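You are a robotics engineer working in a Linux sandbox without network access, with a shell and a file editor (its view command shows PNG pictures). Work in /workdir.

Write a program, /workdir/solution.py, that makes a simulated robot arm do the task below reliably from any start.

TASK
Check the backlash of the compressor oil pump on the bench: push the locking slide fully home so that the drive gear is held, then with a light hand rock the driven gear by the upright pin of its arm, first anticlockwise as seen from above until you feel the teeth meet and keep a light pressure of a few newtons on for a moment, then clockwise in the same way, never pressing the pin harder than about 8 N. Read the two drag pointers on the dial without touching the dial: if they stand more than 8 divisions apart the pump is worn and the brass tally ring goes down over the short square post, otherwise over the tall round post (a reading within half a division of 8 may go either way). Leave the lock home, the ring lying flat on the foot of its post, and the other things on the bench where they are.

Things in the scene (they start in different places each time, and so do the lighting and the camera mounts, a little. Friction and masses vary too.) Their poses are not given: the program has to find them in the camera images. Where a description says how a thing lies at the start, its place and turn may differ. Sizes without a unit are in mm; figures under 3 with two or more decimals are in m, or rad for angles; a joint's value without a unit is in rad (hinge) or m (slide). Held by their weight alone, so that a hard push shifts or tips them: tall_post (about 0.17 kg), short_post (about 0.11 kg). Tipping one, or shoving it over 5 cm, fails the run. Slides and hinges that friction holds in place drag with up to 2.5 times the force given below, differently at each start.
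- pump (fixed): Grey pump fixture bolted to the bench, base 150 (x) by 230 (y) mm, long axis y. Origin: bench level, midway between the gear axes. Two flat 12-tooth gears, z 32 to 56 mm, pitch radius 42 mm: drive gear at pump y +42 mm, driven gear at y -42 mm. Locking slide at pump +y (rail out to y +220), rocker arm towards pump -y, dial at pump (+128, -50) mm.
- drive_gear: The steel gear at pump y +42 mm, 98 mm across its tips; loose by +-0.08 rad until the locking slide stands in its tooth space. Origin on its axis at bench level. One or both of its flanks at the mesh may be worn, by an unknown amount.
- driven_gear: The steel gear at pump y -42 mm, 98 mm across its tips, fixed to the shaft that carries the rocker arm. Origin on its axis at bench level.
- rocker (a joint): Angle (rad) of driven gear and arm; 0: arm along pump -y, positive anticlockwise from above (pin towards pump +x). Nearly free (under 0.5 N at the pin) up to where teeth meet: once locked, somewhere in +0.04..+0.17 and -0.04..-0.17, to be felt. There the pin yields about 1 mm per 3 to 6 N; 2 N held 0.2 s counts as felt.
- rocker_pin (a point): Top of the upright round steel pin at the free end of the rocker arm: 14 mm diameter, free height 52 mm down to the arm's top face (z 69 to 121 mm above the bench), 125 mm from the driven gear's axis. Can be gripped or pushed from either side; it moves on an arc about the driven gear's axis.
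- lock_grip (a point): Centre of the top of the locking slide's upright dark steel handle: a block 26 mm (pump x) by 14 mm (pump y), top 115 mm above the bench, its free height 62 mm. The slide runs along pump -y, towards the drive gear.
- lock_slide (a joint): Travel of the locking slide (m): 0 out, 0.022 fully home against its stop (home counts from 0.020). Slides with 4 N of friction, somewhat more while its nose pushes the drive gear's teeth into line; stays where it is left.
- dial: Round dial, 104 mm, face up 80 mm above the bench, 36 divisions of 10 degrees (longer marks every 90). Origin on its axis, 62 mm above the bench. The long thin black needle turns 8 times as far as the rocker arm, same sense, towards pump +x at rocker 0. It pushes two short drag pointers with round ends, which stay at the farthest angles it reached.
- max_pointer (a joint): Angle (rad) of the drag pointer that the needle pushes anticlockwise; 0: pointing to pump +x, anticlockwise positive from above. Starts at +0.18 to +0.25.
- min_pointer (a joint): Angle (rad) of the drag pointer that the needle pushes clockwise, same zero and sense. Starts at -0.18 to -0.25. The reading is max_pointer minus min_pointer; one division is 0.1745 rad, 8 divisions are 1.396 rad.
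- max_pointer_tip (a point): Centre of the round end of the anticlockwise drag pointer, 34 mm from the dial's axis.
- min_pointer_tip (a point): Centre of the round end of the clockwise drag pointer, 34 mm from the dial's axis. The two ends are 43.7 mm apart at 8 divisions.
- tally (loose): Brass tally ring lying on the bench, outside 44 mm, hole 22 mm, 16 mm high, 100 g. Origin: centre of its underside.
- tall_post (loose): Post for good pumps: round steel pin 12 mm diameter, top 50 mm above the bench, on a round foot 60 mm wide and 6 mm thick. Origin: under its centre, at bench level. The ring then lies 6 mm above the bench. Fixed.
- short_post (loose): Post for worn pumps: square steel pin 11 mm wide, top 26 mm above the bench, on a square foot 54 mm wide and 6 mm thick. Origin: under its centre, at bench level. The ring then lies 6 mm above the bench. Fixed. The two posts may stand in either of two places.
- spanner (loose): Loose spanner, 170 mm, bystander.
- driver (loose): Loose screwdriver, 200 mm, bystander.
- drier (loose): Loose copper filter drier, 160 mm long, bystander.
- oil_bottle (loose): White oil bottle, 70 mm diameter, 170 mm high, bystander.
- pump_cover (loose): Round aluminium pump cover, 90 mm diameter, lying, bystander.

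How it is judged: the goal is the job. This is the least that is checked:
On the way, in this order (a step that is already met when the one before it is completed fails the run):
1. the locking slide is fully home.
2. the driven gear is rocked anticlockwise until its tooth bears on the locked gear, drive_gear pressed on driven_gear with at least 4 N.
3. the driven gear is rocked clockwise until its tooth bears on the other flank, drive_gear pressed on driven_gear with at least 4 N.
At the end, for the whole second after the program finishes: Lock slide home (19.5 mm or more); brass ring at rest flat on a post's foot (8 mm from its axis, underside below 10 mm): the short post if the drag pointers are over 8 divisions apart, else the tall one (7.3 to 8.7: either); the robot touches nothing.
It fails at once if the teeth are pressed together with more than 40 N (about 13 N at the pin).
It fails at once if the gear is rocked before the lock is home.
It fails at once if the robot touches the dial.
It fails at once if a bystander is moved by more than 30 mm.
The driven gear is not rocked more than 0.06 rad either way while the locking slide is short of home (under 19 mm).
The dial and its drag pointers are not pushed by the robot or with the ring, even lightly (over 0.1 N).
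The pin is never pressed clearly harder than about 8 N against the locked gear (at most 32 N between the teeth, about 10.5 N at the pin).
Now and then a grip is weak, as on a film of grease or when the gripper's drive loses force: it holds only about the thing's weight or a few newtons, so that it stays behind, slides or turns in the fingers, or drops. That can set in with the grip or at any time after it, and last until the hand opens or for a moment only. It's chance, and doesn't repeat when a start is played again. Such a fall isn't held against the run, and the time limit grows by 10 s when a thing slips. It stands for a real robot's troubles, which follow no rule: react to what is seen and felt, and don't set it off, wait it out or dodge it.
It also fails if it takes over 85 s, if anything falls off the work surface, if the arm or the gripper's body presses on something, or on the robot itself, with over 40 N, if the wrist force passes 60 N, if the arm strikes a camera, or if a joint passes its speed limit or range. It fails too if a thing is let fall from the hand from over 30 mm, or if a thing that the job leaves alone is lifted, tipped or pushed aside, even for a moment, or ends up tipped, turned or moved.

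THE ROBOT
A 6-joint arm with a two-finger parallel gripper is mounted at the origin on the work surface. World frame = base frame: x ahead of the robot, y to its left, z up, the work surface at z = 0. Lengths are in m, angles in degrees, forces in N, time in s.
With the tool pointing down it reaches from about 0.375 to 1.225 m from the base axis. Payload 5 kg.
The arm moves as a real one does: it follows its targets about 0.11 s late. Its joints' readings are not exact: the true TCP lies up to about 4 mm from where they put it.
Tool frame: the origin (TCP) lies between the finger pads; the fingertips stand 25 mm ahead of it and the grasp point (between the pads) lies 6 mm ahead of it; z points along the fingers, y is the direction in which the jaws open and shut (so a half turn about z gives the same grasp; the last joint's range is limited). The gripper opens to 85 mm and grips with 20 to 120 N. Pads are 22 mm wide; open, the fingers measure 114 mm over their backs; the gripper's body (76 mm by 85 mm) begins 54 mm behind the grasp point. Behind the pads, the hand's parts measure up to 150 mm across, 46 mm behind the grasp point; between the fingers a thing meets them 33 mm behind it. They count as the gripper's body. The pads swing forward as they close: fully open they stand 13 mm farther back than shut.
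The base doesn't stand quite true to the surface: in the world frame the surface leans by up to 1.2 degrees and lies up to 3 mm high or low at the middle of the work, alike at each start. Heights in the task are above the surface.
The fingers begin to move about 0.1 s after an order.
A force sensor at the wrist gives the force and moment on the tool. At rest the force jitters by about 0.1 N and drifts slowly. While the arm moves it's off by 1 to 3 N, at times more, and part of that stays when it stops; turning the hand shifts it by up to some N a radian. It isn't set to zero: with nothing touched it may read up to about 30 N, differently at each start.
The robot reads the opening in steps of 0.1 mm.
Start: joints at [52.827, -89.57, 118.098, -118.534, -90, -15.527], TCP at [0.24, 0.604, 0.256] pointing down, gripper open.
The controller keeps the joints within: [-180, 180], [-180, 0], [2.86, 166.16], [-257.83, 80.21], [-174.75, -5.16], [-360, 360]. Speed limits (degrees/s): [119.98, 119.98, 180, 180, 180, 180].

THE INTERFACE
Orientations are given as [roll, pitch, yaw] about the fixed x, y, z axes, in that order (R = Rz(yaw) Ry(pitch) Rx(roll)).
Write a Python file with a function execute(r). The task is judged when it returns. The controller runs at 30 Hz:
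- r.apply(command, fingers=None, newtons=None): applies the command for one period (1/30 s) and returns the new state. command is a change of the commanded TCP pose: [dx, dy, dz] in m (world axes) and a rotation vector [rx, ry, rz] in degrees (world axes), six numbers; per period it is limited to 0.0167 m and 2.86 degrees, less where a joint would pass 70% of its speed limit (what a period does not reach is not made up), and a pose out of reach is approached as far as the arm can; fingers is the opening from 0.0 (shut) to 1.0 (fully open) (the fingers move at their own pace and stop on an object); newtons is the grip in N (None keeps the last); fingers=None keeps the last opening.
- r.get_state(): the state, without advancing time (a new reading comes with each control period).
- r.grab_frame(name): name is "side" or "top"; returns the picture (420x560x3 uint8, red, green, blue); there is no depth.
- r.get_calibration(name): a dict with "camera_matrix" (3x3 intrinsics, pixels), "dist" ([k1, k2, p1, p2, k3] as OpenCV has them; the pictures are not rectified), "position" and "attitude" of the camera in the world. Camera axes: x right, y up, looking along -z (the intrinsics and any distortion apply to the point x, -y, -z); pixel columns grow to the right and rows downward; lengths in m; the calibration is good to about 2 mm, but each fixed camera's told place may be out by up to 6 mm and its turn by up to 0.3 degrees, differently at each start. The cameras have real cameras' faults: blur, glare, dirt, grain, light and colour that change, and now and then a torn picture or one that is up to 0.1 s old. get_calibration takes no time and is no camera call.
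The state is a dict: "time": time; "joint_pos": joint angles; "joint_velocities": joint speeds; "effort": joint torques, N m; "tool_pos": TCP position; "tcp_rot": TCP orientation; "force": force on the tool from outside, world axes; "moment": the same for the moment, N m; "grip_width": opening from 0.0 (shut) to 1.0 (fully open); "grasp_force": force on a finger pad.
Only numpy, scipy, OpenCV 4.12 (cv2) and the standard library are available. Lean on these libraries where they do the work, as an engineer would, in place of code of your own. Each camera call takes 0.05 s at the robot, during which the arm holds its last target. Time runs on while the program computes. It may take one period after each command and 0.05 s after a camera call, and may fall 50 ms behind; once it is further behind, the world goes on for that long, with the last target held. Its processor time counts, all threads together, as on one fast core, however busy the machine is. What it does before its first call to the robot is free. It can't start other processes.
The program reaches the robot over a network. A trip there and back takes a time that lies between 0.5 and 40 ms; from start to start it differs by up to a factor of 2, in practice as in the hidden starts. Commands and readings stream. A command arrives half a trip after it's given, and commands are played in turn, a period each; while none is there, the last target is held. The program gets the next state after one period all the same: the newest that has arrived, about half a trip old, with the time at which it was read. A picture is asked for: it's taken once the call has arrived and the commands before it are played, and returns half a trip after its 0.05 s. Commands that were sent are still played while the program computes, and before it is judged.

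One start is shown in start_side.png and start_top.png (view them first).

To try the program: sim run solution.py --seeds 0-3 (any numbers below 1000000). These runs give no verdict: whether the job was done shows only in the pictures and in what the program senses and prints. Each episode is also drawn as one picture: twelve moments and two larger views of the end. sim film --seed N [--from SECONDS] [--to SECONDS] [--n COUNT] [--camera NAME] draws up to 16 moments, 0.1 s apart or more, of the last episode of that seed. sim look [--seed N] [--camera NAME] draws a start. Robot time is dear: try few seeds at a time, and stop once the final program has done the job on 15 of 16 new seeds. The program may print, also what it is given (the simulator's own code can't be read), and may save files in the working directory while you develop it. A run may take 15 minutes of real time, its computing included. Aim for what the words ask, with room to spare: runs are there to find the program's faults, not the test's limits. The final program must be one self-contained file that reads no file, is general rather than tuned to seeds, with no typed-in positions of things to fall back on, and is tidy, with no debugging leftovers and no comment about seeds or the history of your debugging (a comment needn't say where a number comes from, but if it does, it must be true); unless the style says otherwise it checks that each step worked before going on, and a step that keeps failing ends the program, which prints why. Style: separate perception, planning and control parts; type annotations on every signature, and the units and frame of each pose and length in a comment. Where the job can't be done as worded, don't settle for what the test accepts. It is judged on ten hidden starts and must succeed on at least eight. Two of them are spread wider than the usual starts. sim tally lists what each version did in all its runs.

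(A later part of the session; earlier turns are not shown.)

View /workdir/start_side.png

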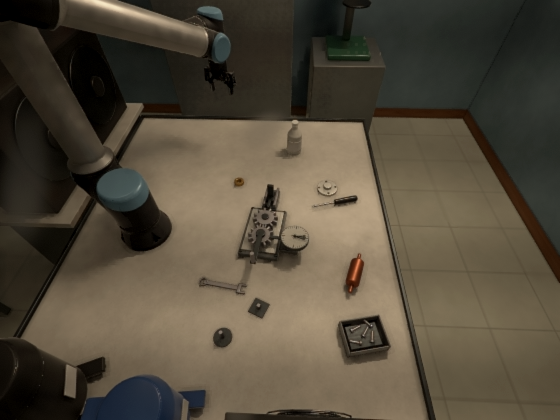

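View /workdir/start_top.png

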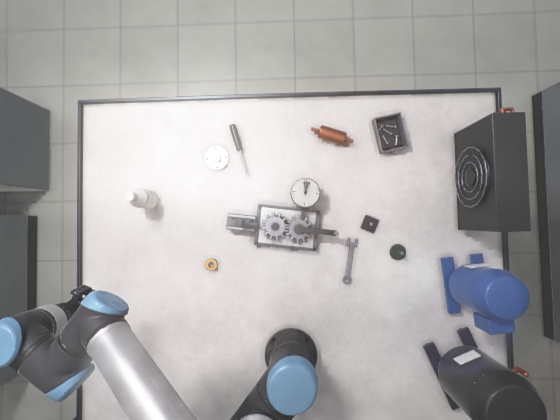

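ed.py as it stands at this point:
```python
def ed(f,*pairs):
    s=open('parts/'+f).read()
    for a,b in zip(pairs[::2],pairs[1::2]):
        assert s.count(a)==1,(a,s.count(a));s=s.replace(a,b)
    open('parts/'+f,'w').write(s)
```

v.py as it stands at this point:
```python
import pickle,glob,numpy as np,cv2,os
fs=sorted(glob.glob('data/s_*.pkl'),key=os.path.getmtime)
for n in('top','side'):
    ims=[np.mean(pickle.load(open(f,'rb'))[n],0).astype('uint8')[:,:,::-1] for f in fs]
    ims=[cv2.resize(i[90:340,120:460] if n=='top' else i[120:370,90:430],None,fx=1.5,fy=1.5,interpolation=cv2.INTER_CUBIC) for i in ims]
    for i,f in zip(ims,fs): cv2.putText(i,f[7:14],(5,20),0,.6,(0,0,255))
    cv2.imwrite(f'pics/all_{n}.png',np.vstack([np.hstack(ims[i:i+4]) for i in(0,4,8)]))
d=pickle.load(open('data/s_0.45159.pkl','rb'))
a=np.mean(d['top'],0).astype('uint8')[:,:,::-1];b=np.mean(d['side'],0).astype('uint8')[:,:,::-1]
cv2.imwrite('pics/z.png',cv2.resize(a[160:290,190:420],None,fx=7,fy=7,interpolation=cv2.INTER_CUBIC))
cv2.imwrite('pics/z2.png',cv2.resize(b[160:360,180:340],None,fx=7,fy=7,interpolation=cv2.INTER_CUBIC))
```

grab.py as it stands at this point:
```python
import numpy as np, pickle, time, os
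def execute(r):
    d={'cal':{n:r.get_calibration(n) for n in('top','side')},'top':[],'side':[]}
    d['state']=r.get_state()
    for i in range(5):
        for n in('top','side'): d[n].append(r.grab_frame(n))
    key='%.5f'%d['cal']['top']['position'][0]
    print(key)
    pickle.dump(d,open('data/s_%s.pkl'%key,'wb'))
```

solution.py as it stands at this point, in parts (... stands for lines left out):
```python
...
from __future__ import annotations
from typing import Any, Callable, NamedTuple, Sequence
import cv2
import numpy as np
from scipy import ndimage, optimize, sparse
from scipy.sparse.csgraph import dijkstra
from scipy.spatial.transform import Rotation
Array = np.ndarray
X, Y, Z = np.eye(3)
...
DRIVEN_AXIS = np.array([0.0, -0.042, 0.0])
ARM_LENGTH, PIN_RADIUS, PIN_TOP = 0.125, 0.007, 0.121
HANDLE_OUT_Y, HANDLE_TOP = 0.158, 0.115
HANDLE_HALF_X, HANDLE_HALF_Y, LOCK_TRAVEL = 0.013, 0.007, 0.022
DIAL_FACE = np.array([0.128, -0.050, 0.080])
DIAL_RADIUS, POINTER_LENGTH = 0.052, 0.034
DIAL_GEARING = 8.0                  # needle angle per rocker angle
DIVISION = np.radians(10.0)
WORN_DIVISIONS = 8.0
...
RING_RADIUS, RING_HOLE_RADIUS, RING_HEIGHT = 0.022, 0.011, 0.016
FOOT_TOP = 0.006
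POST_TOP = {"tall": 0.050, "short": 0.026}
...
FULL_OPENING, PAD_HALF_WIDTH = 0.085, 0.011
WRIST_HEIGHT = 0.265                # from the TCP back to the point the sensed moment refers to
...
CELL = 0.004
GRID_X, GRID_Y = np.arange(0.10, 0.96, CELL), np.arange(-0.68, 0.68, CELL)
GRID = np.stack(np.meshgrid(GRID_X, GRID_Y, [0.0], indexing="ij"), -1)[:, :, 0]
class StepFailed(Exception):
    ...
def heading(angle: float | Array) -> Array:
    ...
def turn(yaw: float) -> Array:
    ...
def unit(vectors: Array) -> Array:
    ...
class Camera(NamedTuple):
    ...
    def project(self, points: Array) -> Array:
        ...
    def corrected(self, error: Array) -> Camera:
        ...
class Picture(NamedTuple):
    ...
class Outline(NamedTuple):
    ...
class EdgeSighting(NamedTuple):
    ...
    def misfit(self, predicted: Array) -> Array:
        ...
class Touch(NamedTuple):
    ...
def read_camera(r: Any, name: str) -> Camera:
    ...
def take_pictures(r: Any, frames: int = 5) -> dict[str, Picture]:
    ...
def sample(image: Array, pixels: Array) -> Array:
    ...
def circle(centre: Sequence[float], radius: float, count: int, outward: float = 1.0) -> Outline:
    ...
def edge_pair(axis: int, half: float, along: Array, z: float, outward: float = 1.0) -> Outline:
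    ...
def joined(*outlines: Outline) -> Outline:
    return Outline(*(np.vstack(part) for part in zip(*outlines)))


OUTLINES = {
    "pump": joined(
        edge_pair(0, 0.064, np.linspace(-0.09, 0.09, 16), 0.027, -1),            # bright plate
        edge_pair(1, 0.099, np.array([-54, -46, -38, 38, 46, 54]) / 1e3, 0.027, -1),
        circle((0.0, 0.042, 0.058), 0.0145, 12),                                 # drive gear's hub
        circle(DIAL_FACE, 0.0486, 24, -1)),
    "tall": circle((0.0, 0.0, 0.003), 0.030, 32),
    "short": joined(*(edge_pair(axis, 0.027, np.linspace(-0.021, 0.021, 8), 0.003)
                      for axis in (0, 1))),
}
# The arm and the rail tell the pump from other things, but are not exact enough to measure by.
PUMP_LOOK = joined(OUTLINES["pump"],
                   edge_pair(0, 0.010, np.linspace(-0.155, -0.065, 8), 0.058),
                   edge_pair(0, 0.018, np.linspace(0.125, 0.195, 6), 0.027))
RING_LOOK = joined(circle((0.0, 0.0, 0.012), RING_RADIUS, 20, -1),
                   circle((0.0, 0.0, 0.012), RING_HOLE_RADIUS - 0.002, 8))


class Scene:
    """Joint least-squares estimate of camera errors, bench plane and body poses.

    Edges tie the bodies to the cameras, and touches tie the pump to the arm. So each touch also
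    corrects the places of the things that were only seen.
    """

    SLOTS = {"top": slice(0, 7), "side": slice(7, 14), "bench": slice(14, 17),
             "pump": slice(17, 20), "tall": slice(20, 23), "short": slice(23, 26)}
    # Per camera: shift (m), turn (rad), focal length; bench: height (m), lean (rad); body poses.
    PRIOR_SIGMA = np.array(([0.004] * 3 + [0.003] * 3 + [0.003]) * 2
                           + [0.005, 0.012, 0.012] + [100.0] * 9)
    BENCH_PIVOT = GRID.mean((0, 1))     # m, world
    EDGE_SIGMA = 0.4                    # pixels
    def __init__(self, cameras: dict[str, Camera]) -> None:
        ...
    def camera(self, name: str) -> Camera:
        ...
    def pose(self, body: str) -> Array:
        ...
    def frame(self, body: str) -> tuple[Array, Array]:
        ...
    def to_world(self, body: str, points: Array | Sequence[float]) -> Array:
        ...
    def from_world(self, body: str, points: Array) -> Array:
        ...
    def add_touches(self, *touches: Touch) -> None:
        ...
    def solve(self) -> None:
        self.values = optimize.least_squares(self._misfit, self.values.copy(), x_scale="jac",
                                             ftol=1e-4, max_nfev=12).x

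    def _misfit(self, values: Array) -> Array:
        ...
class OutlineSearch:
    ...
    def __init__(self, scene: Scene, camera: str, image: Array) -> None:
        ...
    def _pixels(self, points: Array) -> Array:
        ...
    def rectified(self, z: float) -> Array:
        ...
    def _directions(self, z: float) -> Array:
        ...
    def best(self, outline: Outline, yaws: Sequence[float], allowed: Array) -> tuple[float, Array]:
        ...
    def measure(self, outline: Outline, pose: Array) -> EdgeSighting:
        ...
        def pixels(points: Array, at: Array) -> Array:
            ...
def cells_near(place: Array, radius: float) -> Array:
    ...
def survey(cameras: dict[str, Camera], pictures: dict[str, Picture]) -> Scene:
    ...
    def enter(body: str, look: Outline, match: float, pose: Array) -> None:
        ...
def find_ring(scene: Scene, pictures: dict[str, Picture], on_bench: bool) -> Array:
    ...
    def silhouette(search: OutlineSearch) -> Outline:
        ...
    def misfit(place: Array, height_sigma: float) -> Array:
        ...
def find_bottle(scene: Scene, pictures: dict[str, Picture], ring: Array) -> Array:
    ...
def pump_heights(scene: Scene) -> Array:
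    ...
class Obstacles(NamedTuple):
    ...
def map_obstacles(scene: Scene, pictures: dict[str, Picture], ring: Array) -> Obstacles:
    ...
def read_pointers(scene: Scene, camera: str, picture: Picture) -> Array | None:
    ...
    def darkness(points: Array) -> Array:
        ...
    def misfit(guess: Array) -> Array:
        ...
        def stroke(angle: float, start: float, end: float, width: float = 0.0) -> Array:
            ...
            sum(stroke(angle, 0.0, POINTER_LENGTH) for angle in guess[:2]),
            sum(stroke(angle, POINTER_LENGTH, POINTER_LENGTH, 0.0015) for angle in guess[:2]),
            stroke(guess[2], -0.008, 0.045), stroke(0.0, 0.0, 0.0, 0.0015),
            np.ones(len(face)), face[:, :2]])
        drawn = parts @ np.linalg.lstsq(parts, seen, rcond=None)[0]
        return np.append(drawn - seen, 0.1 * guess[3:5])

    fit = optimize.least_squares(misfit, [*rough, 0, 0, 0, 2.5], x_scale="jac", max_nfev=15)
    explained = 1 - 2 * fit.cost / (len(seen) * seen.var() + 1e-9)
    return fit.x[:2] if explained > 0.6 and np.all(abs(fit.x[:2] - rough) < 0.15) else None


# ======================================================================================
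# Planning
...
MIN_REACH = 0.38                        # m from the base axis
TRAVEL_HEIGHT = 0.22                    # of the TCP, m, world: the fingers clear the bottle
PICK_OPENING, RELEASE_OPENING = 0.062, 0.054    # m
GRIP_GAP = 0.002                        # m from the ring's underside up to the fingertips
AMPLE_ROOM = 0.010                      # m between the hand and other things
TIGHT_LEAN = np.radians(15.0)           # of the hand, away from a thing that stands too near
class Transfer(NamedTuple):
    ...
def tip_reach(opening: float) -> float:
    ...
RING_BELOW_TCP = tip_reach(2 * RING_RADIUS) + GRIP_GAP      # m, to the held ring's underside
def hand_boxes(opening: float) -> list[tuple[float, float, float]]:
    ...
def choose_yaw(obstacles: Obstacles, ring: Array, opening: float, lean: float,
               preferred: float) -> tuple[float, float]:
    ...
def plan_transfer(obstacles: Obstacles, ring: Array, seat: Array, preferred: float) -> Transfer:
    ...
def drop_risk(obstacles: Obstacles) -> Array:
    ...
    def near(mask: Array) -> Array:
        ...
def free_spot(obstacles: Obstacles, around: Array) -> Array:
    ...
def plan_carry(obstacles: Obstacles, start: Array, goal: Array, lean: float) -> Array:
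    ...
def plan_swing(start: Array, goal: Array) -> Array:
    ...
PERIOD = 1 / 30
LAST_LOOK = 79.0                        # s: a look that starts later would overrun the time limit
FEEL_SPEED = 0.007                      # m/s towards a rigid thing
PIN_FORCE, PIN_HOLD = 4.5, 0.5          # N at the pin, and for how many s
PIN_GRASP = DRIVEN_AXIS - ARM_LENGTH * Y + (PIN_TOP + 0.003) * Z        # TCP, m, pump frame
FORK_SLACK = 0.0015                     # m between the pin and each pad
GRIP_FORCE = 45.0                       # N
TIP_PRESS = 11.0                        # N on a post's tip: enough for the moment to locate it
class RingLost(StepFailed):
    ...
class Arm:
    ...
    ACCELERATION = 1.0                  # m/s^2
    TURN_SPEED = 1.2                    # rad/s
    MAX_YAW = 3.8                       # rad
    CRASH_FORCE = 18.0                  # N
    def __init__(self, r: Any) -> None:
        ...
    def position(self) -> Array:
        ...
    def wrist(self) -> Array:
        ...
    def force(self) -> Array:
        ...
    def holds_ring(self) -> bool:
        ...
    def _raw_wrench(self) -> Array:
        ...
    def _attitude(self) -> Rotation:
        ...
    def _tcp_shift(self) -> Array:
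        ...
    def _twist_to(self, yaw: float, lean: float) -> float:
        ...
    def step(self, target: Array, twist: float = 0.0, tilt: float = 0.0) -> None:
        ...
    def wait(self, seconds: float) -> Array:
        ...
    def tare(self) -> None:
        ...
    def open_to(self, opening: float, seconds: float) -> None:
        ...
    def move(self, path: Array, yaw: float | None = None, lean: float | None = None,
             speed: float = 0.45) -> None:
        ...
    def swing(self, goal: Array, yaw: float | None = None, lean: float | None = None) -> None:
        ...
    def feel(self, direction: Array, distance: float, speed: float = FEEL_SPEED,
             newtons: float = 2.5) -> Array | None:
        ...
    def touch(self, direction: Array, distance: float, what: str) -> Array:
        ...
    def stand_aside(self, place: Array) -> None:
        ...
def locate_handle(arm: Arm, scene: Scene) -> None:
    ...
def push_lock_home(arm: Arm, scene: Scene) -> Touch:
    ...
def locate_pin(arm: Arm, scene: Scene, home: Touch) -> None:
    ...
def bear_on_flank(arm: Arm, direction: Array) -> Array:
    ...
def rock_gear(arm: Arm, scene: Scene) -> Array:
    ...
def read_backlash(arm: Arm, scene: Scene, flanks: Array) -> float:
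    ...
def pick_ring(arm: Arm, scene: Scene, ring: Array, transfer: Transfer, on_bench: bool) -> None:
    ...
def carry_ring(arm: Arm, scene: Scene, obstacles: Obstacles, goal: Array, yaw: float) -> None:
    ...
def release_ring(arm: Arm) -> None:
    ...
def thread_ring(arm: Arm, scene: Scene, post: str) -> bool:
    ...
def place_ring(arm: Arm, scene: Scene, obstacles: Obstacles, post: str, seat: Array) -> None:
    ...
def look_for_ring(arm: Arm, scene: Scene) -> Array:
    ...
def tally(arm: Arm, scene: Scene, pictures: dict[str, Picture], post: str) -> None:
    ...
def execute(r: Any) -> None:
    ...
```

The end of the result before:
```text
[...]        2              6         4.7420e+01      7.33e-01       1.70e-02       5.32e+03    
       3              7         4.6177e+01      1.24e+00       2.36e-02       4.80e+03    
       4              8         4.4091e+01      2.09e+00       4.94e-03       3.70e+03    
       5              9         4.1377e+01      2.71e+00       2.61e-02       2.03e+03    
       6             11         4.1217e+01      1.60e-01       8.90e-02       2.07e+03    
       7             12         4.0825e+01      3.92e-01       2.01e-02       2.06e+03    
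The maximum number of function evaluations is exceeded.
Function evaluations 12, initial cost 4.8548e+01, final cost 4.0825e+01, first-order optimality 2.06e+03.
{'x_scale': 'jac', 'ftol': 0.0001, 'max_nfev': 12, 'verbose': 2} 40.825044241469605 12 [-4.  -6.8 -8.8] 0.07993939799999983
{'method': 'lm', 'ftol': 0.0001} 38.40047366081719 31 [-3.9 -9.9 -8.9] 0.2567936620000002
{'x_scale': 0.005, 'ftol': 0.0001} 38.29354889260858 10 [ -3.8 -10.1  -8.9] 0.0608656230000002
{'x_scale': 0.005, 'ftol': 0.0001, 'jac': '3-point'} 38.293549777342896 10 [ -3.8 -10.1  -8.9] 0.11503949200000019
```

```bash
cd /workdir; python3 - <<'E'
from ed import ed
ed('b_perc.py',"""x_scale="jac",
                                             ftol=1e-4, max_nfev=12""","""x_scale=0.005,
                                             ftol=1e-4, max_nfev=25""","+ [100.0] * 9)","+ [100.0] * 9)\n    PRIOR_SIGMA[SLOTS[\"tall\"]][2] = 0.001       # a round post has no yaw")
E
cat parts/[abcd]_*.py > solution.py; awk 'length>101' solution.py; wc -l solution.py; sed -n '/^# Control/,/^def pick_ring/p' solution.py; sim run solution.py --seeds 500-507 | sed 's/(forces smoothed.*limit)//' | grep -v printed
```

```text
1011 solution.py
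# Control
# ======================================================================================

PERIOD = 1 / 30
LAST_LOOK = 79.0                        # s: a look that starts later would overrun the time limit
FEEL_SPEED = 0.007                      # m/s towards a rigid thing
PIN_FORCE, PIN_HOLD = 4.5, 0.5          # N at the pin, and for how many s
PIN_GRASP = DRIVEN_AXIS - ARM_LENGTH * Y + (PIN_TOP + 0.003) * Z        # TCP, m, pump frame
FORK_SLACK = 0.0015                     # m between the pin and each pad
GRIP_FORCE = 45.0                       # N
TIP_PRESS = 11.0                        # N on a post's tip: enough for the moment to locate it


class RingLost(StepFailed):
    """The ring is not, or no longer, in the hand."""


class Arm:
    """Smooth and guarded moves of the downward-pointing hand.

    Positions (m, world) are those of the upright hand's TCP. A leaning hand at the same position
    grips at the same place, and the lower corners of its pads reach just as far down.
    """

    ACCELERATION = 1.0                  # m/s^2
    TURN_SPEED = 1.2                    # rad/s
    MAX_YAW = 3.8                       # rad
    CRASH_FORCE = 18.0                  # N

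    def __init__(self, r: Any) -> None:
        self.r = r
        self.state = r.get_state()
        self.yaw, self.lean = float(np.radians(self.state["tcp_rot"][2])), 0.0
        self.start, self.target = self.position, self.position
        self.opening = FULL_OPENING
        self.zero = self._raw_wrench()
        self.carrying = False

    @property
    def position(self) -> Array:
        return self.state["tool_pos"] - self._tcp_shift()

    @property
    def wrist(self) -> Array:
        """The point that the sensed moment refers to, m, world."""
        return self.state["tool_pos"] + self._attitude().apply(WRIST_HEIGHT * Z)

    @property
    def force(self) -> Array:
        """Force on the hand since the last tare, N, world axes."""
        return self.state["force"] - self.zero[:3]

    def holds_ring(self) -> bool:
        return abs(self.state["grip_width"] * FULL_OPENING - 2 * RING_RADIUS) < 0.006

    def _raw_wrench(self) -> Array:
        return np.concatenate([self.state["force"], self.state["moment"]])

    def _attitude(self) -> Rotation:
        return Rotation.from_euler("yz", [self.lean, self.yaw])

    def _tcp_shift(self) -> Array:
        """From the upright hand's TCP to the leaning hand's, m, world."""
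        ring_centre = RING_BELOW_TCP - RING_HEIGHT / 2
        return (ring_centre * heading(self.yaw) + PAD_HALF_WIDTH * Z) * np.sin(self.lean)

    def _twist_to(self, yaw: float, lean: float) -> float:
        """A short turn (rad) to a yaw that grips like `yaw` and is well within the wrist's range."""
        repeat = 2 * np.pi if lean > 1e-6 else np.pi
        centre = np.clip(self.yaw, repeat / 2 - self.MAX_YAW, self.MAX_YAW - repeat / 2)
        return centre + (yaw - centre + repeat / 2) % repeat - repeat / 2 - self.yaw

    def step(self, target: Array, twist: float = 0.0, tilt: float = 0.0) -> None:
        """One control period: to `target`, adding `twist` to the yaw and `tilt` to the lean."""
        tcp, attitude = self.target + self._tcp_shift(), self._attitude()
        self.target, self.yaw, self.lean = np.array(target), self.yaw + twist, self.lean + tilt
        command = [*(self.target + self._tcp_shift() - tcp),
                   *(self._attitude() * attitude.inv()).as_rotvec(degrees=True)]
        self.state = self.r.apply(command, self.opening / FULL_OPENING, GRIP_FORCE)
        if self.carrying and not self.holds_ring():
            self.carrying = False
            raise RingLost("the ring slipped out of the fingers")

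    def wait(self, seconds: float) -> Array:
        """Holds still; returns the mean force (N) and moment (N m) meanwhile, world axes."""
        readings = []
        for _ in range(round(seconds / PERIOD)):
            self.step(self.target)
            readings.append(self._raw_wrench())
        return np.mean(readings, 0) - self.zero

    def tare(self) -> None:
        """Comes to rest in free air, zeroes the force, and makes up any travel that was lost."""
        self.wait(0.2)
        self.zero = self.zero + self.wait(0.17)
        if np.linalg.norm(self.position - self.target) > 0.0005:
            goal, self.target = self.target, self.position
            self.move(goal, speed=0.05)

    def open_to(self, opening: float, seconds: float) -> None:
        """Brings the fingers gradually to an opening (m)."""
        for self.opening in np.linspace(self.opening, opening, round(seconds / PERIOD)):
            self.step(self.target)

    def move(self, path: Array, yaw: float | None = None, lean: float | None = None,
             speed: float = 0.45) -> None:
        """Eases to a point or along a path at up to `speed` (m/s); stops if it meets anything."""
        path = np.vstack([self.target, path])
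        run = np.append(0, np.cumsum(np.linalg.norm(np.diff(path, axis=0), axis=1)))
        lean = self.lean if lean is None else lean
        twist, tilt = 0.0 if yaw is None else self._twist_to(yaw, lean), lean - self.lean
        ramp = max(min(speed / self.ACCELERATION, np.sqrt(run[-1] / self.ACCELERATION)), 0.09)
        cruise = max(run[-1] / speed, np.hypot(twist, tilt) / self.TURN_SPEED, ramp)
        pace = np.convolve(*(np.ones(int(seconds / PERIOD) + 1) for seconds in (ramp, cruise)))
        limit = self.CRASH_FORCE + np.linalg.norm(self.force)
        for share, done in zip(pace / pace.sum(), np.cumsum(pace) / pace.sum()):
            point = np.array([np.interp(done * run[-1], run, axis) for axis in path.T])
            self.step(point, share * twist, share * tilt)
            if np.linalg.norm(self.force) > limit:
                self.step(self.position + 0.002 * unit(self.force))
                raise StepFailed(f"the hand met something at {self.position.round(3)} m")

    def swing(self, goal: Array, yaw: float | None = None, lean: float | None = None) -> None:
        """Goes over everything on the bench to `goal`; any turn ends before the way down."""
        self.move(plan_swing(self.target, goal), yaw, lean)
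        if goal[2] < TRAVEL_HEIGHT:
            self.move(goal, speed=0.3)

    def feel(self, direction: Array, distance: float, speed: float = FEEL_SPEED,
             newtons: float = 2.5) -> Array | None:
        """Creeps up to `distance` (m) until resisted; returns where, or None if nothing was met."""
        for _ in range(round(distance / speed / PERIOD)):
            self.step(self.target + speed * PERIOD * direction)
            if -self.force @ direction > newtons:
                contact = self.position
                self.step(self.target + direction * ((contact - self.target) @ direction))
                return contact
        return None

    def touch(self, direction: Array, distance: float, what: str) -> Array:
        """Feels for a thing that has to be there."""
        contact = self.feel(direction, distance)
        if contact is None:
            raise StepFailed(f"{what} was not felt where it was seen")
        return contact

    def stand_aside(self, place: Array) -> None:
        """Swings towards the start pose until both cameras have a clear view of `place`."""
        bearing = min(np.arctan2(place[1], place[0]) + np.radians(48),
                      np.arctan2(self.start[1], self.start[0]))
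        self.swing(np.hypot(*self.start[:2]) * heading(bearing) + self.start[2] * Z)
        self.wait(0.13)


def locate_handle(arm: Arm, scene: Scene) -> None:
    """Feels the top and one side of the lock's handle; ends with the open jaws astride it."""
    top = np.array([0.0, HANDLE_OUT_Y, HANDLE_TOP])                     # m, pump frame
    arm.opening = 0.004
    arm.swing(scene.to_world("pump", top) + (tip_reach(0.0) + 0.013) * Z,
              scene.pose("pump")[2] + np.pi / 2)
    arm.tare()
    contact = arm.touch(-Z, 0.030, "the top of the lock's handle")
    top_touch = Touch(contact - tip_reach(0.0) * Z, top, Z, 0.0006)

    arm.move(contact + 0.003 * Z)
    arm.opening = 0.060
    arm.wait(0.65)
    arm.move(contact - 0.022 * Z, speed=0.04)
    arm.tare()
    across = scene.frame("pump")[0][:, 0]
    contact = arm.touch(across, 0.036, "the side of the lock's handle")
    pad = contact - across * arm.state["grip_width"] * FULL_OPENING / 2
    arm.move(contact - 0.012 * across)
    scene.add_touches(top_touch, Touch(pad, top - HANDLE_HALF_X * X, X, 0.0005))


def push_lock_home(arm: Arm, scene: Scene) -> Touch:
    """Pushes the handle with the edges of the shut pads; returns the touch at the slide's stop."""
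    inward = -scene.frame("pump")[0][:, 1]
    arm.move(scene.to_world("pump", [0.0, HANDLE_OUT_Y + 0.031, HANDLE_TOP + 0.005]))
    arm.opening = 0.002
    arm.wait(0.45)
    arm.tare()
    first = arm.touch(inward, 0.034, "the back of the lock's handle")
    for speed, newtons in ((0.010, 17.0), (0.003, 24.0)):
        stop = arm.feel(inward, LOCK_TRAVEL + 0.006, speed, newtons)
        if stop is None:
            raise StepFailed("the locking slide's stop was not felt")
        travel = (stop - first) @ inward
        if travel > LOCK_TRAVEL - 0.0035:       # the slide may start a little way in
            break
    if travel < LOCK_TRAVEL - 0.007:
        raise StepFailed(f"the locking slide jams after {travel * 1e3:.1f} mm")
    print(f"the lock stops after {travel * 1e3:.1f} mm")
    arm.move(stop - 0.005 * inward)
    back = (HANDLE_OUT_Y - LOCK_TRAVEL + HANDLE_HALF_Y) * Y             # m, pump frame
    home = Touch(stop + PAD_HALF_WIDTH * inward, back, Y, 0.0003)
    scene.add_touches(home)
    return home


def locate_pin(arm: Arm, scene: Scene, home: Touch) -> None:
    """Touches the pin lightly along its arm, without rocking it, and checks the lock by that."""
    outward = -scene.frame("pump")[0][:, 1]
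    flank = PIN_GRASP + PIN_RADIUS * Y                                  # m, pump frame
    beside = scene.to_world("pump", flank + (PAD_HALF_WIDTH + 0.005) * Y)
    arm.move(arm.target + 0.035 * Z)
    arm.move(beside + 0.035 * Z)
    arm.move(beside, speed=0.07)
    arm.tare()
    contact = arm.feel(outward, 0.011, 0.003, 1.2)
    if contact is None:
        raise StepFailed("the rocker's pin was not felt where it was seen")
    arm.move(contact - 0.003 * outward)
    pin = Touch(contact + PAD_HALF_WIDTH * outward, flank, Y, 0.0003)
    short = (pin.felt - home.felt) @ outward - (home.model - pin.model) @ Y
    if short > 0.0025:
        raise StepFailed(f"the locking slide stopped {short * 1e3:.1f} mm short of home")
    scene.add_touches(pin)


def bear_on_flank(arm: Arm, direction: Array) -> Array:
    """Pushes the pin until the teeth meet and holds a light force; returns the TCP (m, world)."""
    if arm.feel(direction, 0.036, 0.005, 3.0) is None:
        raise StepFailed("the teeth were not felt to meet")
    held = 0.0
    for _ in range(round(5.0 / PERIOD)):
        shortfall = PIN_FORCE + arm.force @ direction
        held = held + PERIOD if abs(shortfall) < 0.8 else 0.0
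        if held >= PIN_HOLD:
            return arm.position
        arm.step(arm.target + 2e-5 * shortfall * direction)
    raise StepFailed("a steady force could not be kept on the pin")


def rock_gear(arm: Arm, scene: Scene) -> Array:
    """Rocks the pin in loosely closed jaws; returns the TCP at both flanks (m, world)."""
    across = scene.frame("pump")[0][:, 0]
    middle = scene.to_world("pump", PIN_GRASP)
    arm.opening = 0.032
    arm.wait(0.5)
    arm.move(middle, speed=0.06)
    arm.tare()
    arm.open_to(2 * (PIN_RADIUS + FORK_SLACK), 0.6)
    flanks = []
    for direction in (across, -across):
        arm.move(middle + 0.003 * direction, speed=0.025)
        flanks.append(bear_on_flank(arm, direction))
    arm.move(middle + FORK_SLACK * across, speed=0.025)     # needle to zero, clear of the pointers
    arm.open_to(0.032, 0.3)
    return np.array(flanks)


def read_backlash(arm: Arm, scene: Scene, flanks: Array) -> float:
    """Divisions between the drag pointers, checked against the travel that the hand felt."""
    pin_x = scene.from_world("pump", flanks)[:, 0] - [FORK_SLACK, -FORK_SLACK]
    felt = DIAL_GEARING * np.ptp(np.arcsin(pin_x / ARM_LENGTH)) / DIVISION
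    for clear_of in (scene.to_world("pump", DIAL_FACE), arm.start):
        arm.stand_aside(clear_of)
        views = {}
        for camera, picture in take_pictures(arm.r).items():
            angles = read_pointers(scene, camera, picture)
            if angles is not None and abs(np.ptp(angles) / DIVISION - felt) < 0.8:
                views[camera] = angles
        if views:
            break
    else:
        raise StepFailed(f"the dial does not show the {felt:.1f} divisions that were felt")
    pointers = np.average(list(views.values()), 0, [3 if name == "top" else 1 for name in views])
    midway = ARM_LENGTH * np.sin(pointers / DIAL_GEARING).mean() * X    # m, pump frame
    scene.add_touches(Touch(flanks.mean(0), midway, X, 0.0005))
    divisions = np.ptp(pointers) / DIVISION
    print(f"the dial shows {divisions:.2f} divisions (the hand felt {felt:.2f})")
    return divisions


def pick_ring(arm: Arm, scene: Scene, ring: Array, transfer: Transfer, on_bench: bool) -> None:
seed 500: ran (51.86 s, 0.72 s of it while the program computed)
  peaks : {'wrist_N': 22.67, 'joint_speed': 0.4}
    the lock stops after 20.2 mm
    the dial shows 8.31 divisions (the hand felt 8.58)
    the ring lies on the short post, 1.7 mm off its axis
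seed 501: ran (53.96 s, 0.77 s of it while the program computed)
  peaks : {'wrist_N': 21.45, 'joint_speed': 0.44}
    the lock stops after 21.5 mm
    the dial shows 7.26 divisions (the hand felt 7.51)
    the ring lies on the tall post, 1.5 mm off its axis
seed 502: ran (55.34 s, 0.75 s of it while the program computed)
  peaks : {'wrist_N': 27.52, 'joint_speed': 0.46}
    the lock stops after 19.2 mm
    the dial shows 10.65 divisions (the hand felt 10.89)
    the ring lies on the short post, 2.2 mm off its axis
seed 503: ran (54.31 s, 0.74 s of it while the program computed)
  peaks : {'wrist_N': 25.8, 'joint_speed': 0.48}
    the lock stops after 17.4 mm
    the dial shows 9.77 divisions (the hand felt 9.99)
    the ring lies on the short post, 0.6 mm off its axis
seed 504: ran (53.74 s, 0.69 s of it while the program computed)
  peaks : {'wrist_N': 24.98, 'joint_speed': 0.5}
    the lock stops after 18.6 mm
    the dial shows 11.36 divisions (the hand felt 11.57)
    the ring lies on the short post, 2.7 mm off its axis
seed 505: ran (52.48 s, 0.75 s of it while the program computed)
  peaks : {'wrist_N': 31.62, 'joint_speed': 0.48}
    the lock stops after 18.3 mm
    the dial shows 6.06 divisions (the hand felt 6.37)
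    the ring lies on the tall post, 1.0 mm off its axis
seed 506: ran (54.18 s, 0.73 s of it while the program computed)
  peaks : {'wrist_N': 21.64, 'joint_speed': 0.47}
    the lock stops after 19.6 mm
    the dial shows 10.31 divisions (the hand felt 10.41)
    the ring lies on the short post, 1.5 mm off its axis
seed 507: ran (53.43 s, 0.72 s of it while the program computed)
  peaks : {'wrist_N': 25.4, 'joint_speed': 0.44}
    the lock stops after 18.4 mm
    the dial shows 8.13 divisions (the hand felt 8.31)
    the ring lies on the short post, 1.9 mm off its axis
seed 500 drawn, picture: /workdir/pics/film_94_500.png
seed 501 drawn, picture: /workdir/pics/film_94_501.png
seed 502 drawn, picture: /workdir/pics/film_94_502.png
seed 503 drawn, picture: /workdir/pics/film_94_503.png
seed 504 drawn, picture: /workdir/pics/film_94_504.png
seed 505 drawn, picture: /workdir/pics/film_94_505.png
seed 506 drawn, picture: /workdir/pics/film_94_506.png
seed 507 drawn, picture: /workdir/pics/film_94_507.png
8 run
```

```bash
cd /workdir; sim run solution.py --seeds 508-515 | sed 's/(forces smoothed.*limit)//' | grep -v -e printed -e drawn; sim tally; python3 - <<'E'
import cv2,glob,numpy as np
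ims=[]
for s in range(500,516):
    im=cv2.resize(cv2.imread(glob.glob(f'pics/film_*_{s}.png')[0])[800:990,200:470],None,fx=1.9,fy=1.9,interpolation=cv2.INTER_CUBIC);cv2.putText(im,str(s),(5,20),0,.7,(0,0,255),2);ims.append(im)
cv2.imwrite('pics/z.png',np.vstack([np.hstack(ims[i:i+4]) for i in range(0,16,4)]))
E
```

View /workdir/pics/z.png

```text
seed 508: ran (54.78 s, 0.78 s of it while the program computed)
  peaks : {'wrist_N': 20.2, 'joint_speed': 0.41}
    the lock stops after 20.2 mm
    the dial shows 10.46 divisions (the hand felt 10.62)
    the ring lies on the short post, 2.0 mm off its axis
seed 509: ran (51.89 s, 0.72 s of it while the program computed)
  peaks : {'wrist_N': 23.79, 'joint_speed': 0.45}
    the lock stops after 21.4 mm
    the dial shows 6.04 divisions (the hand felt 6.27)
    the ring lies on the tall post, 1.6 mm off its axis
seed 510: ran (54.31 s, 0.78 s of it while the program computed)
  peaks : {'wrist_N': 19.58, 'joint_speed': 0.45}
    the lock stops after 20.3 mm
    the dial shows 7.94 divisions (the hand felt 8.10)
    the ring lies on the tall post, 2.7 mm off its axis
seed 511: ran (48.33 s, 0.74 s of it while the program computed)
  peaks : {'wrist_N': 25.11, 'joint_speed': 0.41}
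    the lock stops after 17.7 mm
    the dial shows 5.35 divisions (the hand felt 5.68)
    the ring lies on the tall post, 0.8 mm off its axis
seed 512: ran (60.86 s, 0.71 s of it while the program computed)
  peaks : {'wrist_N': 20.12, 'joint_speed': 0.48}
    the lock stops after 21.7 mm
    the dial shows 10.34 divisions (the hand felt 10.56)
    the ring slipped out of the fingers
    the ring is not on the short post but at [ 0.512  0.33  -0.006] m
    the ring lies on the short post, 2.8 mm off its axis
seed 513: ran (52.23 s, 0.73 s of it while the program computed)
  peaks : {'wrist_N': 23.85, 'joint_speed': 0.46}
    the lock stops after 20.4 mm
    the dial shows 6.56 divisions (the hand felt 6.83)
    the ring lies on the tall post, 3.3 mm off its axis
seed 514: ran (52.43 s, 0.82 s of it while the program computed)
  peaks : {'wrist_N': 21.63, 'joint_speed': 0.42}
    the lock stops after 19.6 mm
    the dial shows 8.88 divisions (the hand felt 9.17)
    the ring lies on the short post, 0.6 mm off its axis
seed 515: ran (53.68 s, 0.78 s of it while the program computed)
  peaks : {'wrist_N': 20.71, 'joint_speed': 0.4}
    the lock stops after 18.7 mm
    the dial shows 10.42 divisions (the hand felt 10.67)
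    the ring lies on the short post, 0.4 mm off its axis
8 run
versions 1-2: 14 runs
version 3, dev.py: 3 runs, on seeds 0-2; peak wrist force 38 N, highest fall 0 mm, largest shift of a thing to be left alone 0 mm
version 4, dev.py: 4 runs, on seeds 8-11; peak wrist force 33 N, highest fall 0 mm, largest shift of a thing to be left alone 0 mm
version 5, dev.py: 3 runs, on seeds 6-8; peak wrist force 27 N, highest fall 0 mm, largest shift of a thing to be left alone 0 mm
version 6, dev.py: 8 runs, on seeds 20-27; peak wrist force 26 N, highest fall 0 mm, largest shift of a thing to be left alone 0 mm
version 7, dev.py: 1 runs, on seeds 30; peak wrist force 21 N, highest fall 6 mm, largest shift of a thing to be left alone 0 mm
version 8, dev.py: 1 runs, on seeds 31; peak wrist force 30 N, highest fall 40 mm, largest shift of a thing to be left alone 0 mm
version 9, dev.py: 1 runs, on seeds 32; peak wrist force 27 N, highest fall 46 mm, largest shift of a thing to be left alone 0 mm
version 10, grab.py: 24 runs, on seeds 100-123; peak wrist force 0 N, highest fall 0 mm, largest shift of a thing to be left alone 0 mm
version 11, key.py: 24 runs, on seeds 100-123; peak wrist force 0 N, highest fall 0 mm, largest shift of a thing to be left alone 0 mm
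version 12, dev.py: 2 runs, on seeds 106,123; peak wrist force 25 N, highest fall 0 mm, largest shift of a thing to be left alone 0 mm
version 13, dev.py: 1 runs, on seeds 111; peak wrist force 23 N, highest fall 0 mm, largest shift of a thing to be left alone 0 mm
version 14, solution.py as it stands: 16 runs, on seeds 500-515; peak wrist force 32 N, highest fall 0 mm, largest shift of a thing to be left alone 0 mm
```

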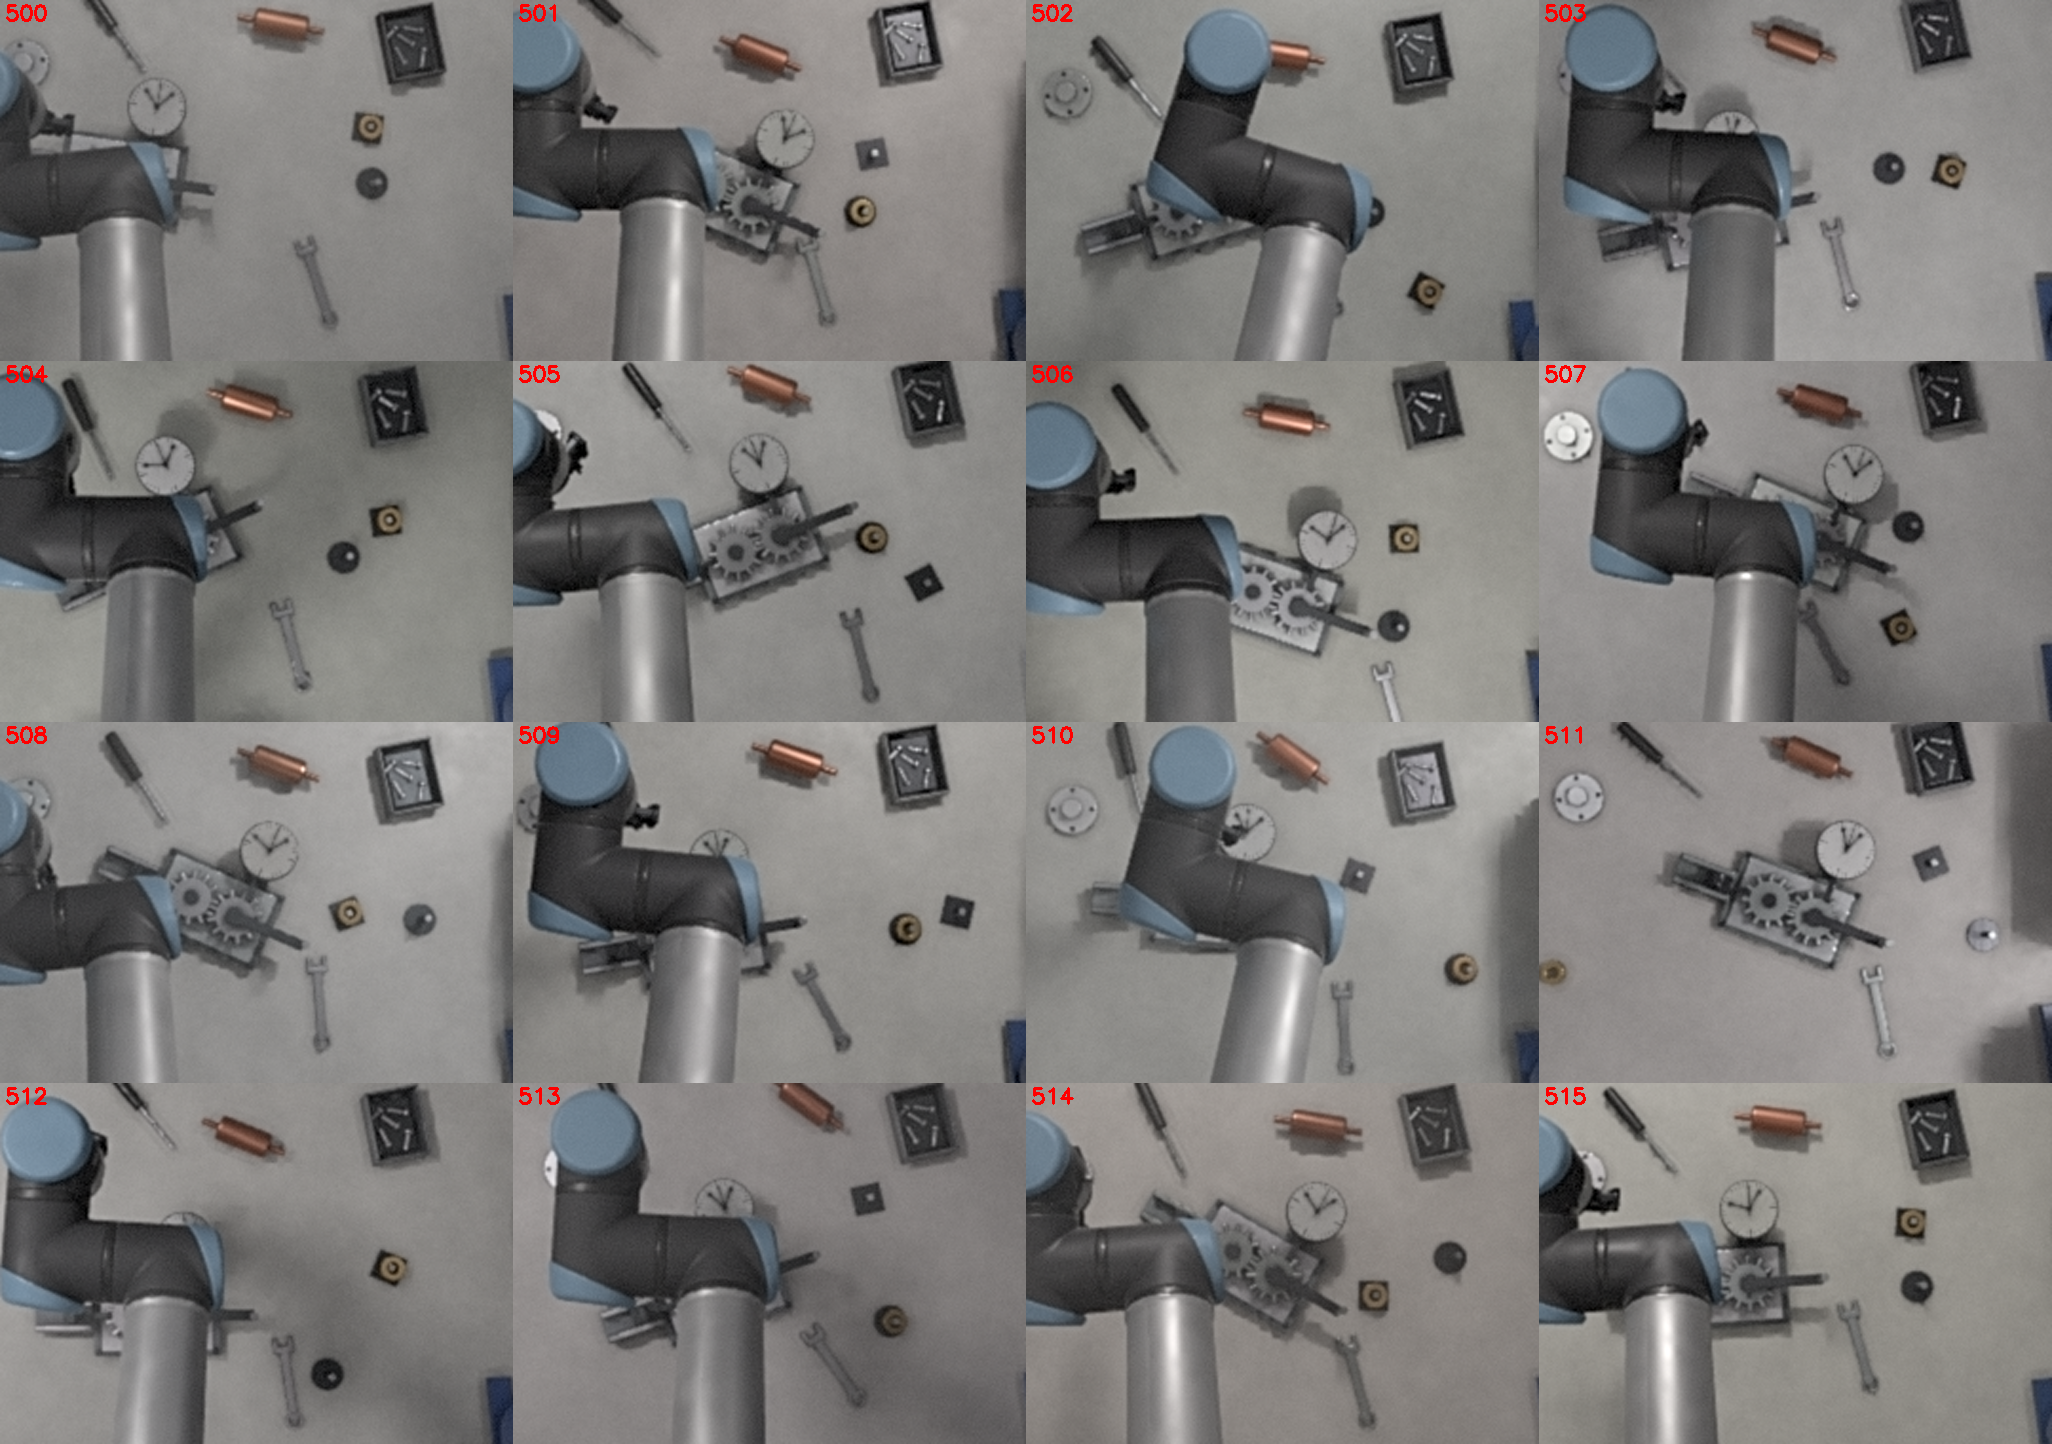

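```bash
cd /workdir; sim run grab.py --seeds 511 | grep "^    0" | tee k511; cat > t6.py <<'E'
import pickle,sys
exec(open('solution.py').read().replace("    pairs = [","    print(candidates)\n    pairs = [").replace("            left &=","            print(post,match,side_match)\n            left &="))
d=pickle.load(open('data/s_%s.pkl'%open('k511').read().strip(),'rb'))
class R:
    it={n:iter(d[n]) for n in('top','side')}
    def get_calibration(s,n): return d['cal'][n]
    def grab_frame(s,n): return next(s.it[n])
r=R();p=take_pictures(r);sc=survey({n:read_camera(r,n) for n in p},p)
a=np.mean(d['top'],0).astype('u1')[...,::-1];b=np.mean(d['side'],0).astype('u1')[...,::-1];z=lambda i:cv2.resize(i,(840,630),interpolation=cv2.INTER_CUBIC)
cv2.imwrite('pics/z.png',np.vstack([np.hstack([z(a),z(b)]),np.hstack([z(a[160:250,330:450]),z(b[285:375,220:340])])]))
E
python3 t6.py
```

View /workdir/pics/z.png

```text
    0.46884
tall 0.836054801940918 0.8862326145172119
tall 0.799316942691803 0.8430497050285339
tall 0.646612286567688 0.6072385311126709
tall 0.6273204684257507 0.5827070474624634
short 0.9066809415817261 0.9494357705116272
short 0.7252408266067505 0.7591549158096313
short 0.6769458651542664 0.637468159198761
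short 0.6685718297958374 0.6649395823478699
{'tall': [(0.8611437082290649, array([ 0.604, -0.372,  0.   ])), (0.8211833238601685, array([0.42 , 0.328, 0.   ])), (0.6269254088401794, array([ 0.844, -0.332,  0.   ])), (0.6050137579441071, array([ 0.864, -0.408,  0.   ]))], 'short': [(0.9280583560466766, array([ 0.604     , -0.372     ,  0.39269908])), (0.7421978712081909, array([0.42      , 0.328     , 0.78539816])), (0.6572070121765137, array([ 0.864     , -0.408     ,  1.30899694])), (0.6667557060718536, array([ 0.844     , -0.336     ,  0.78539816]))]}
```

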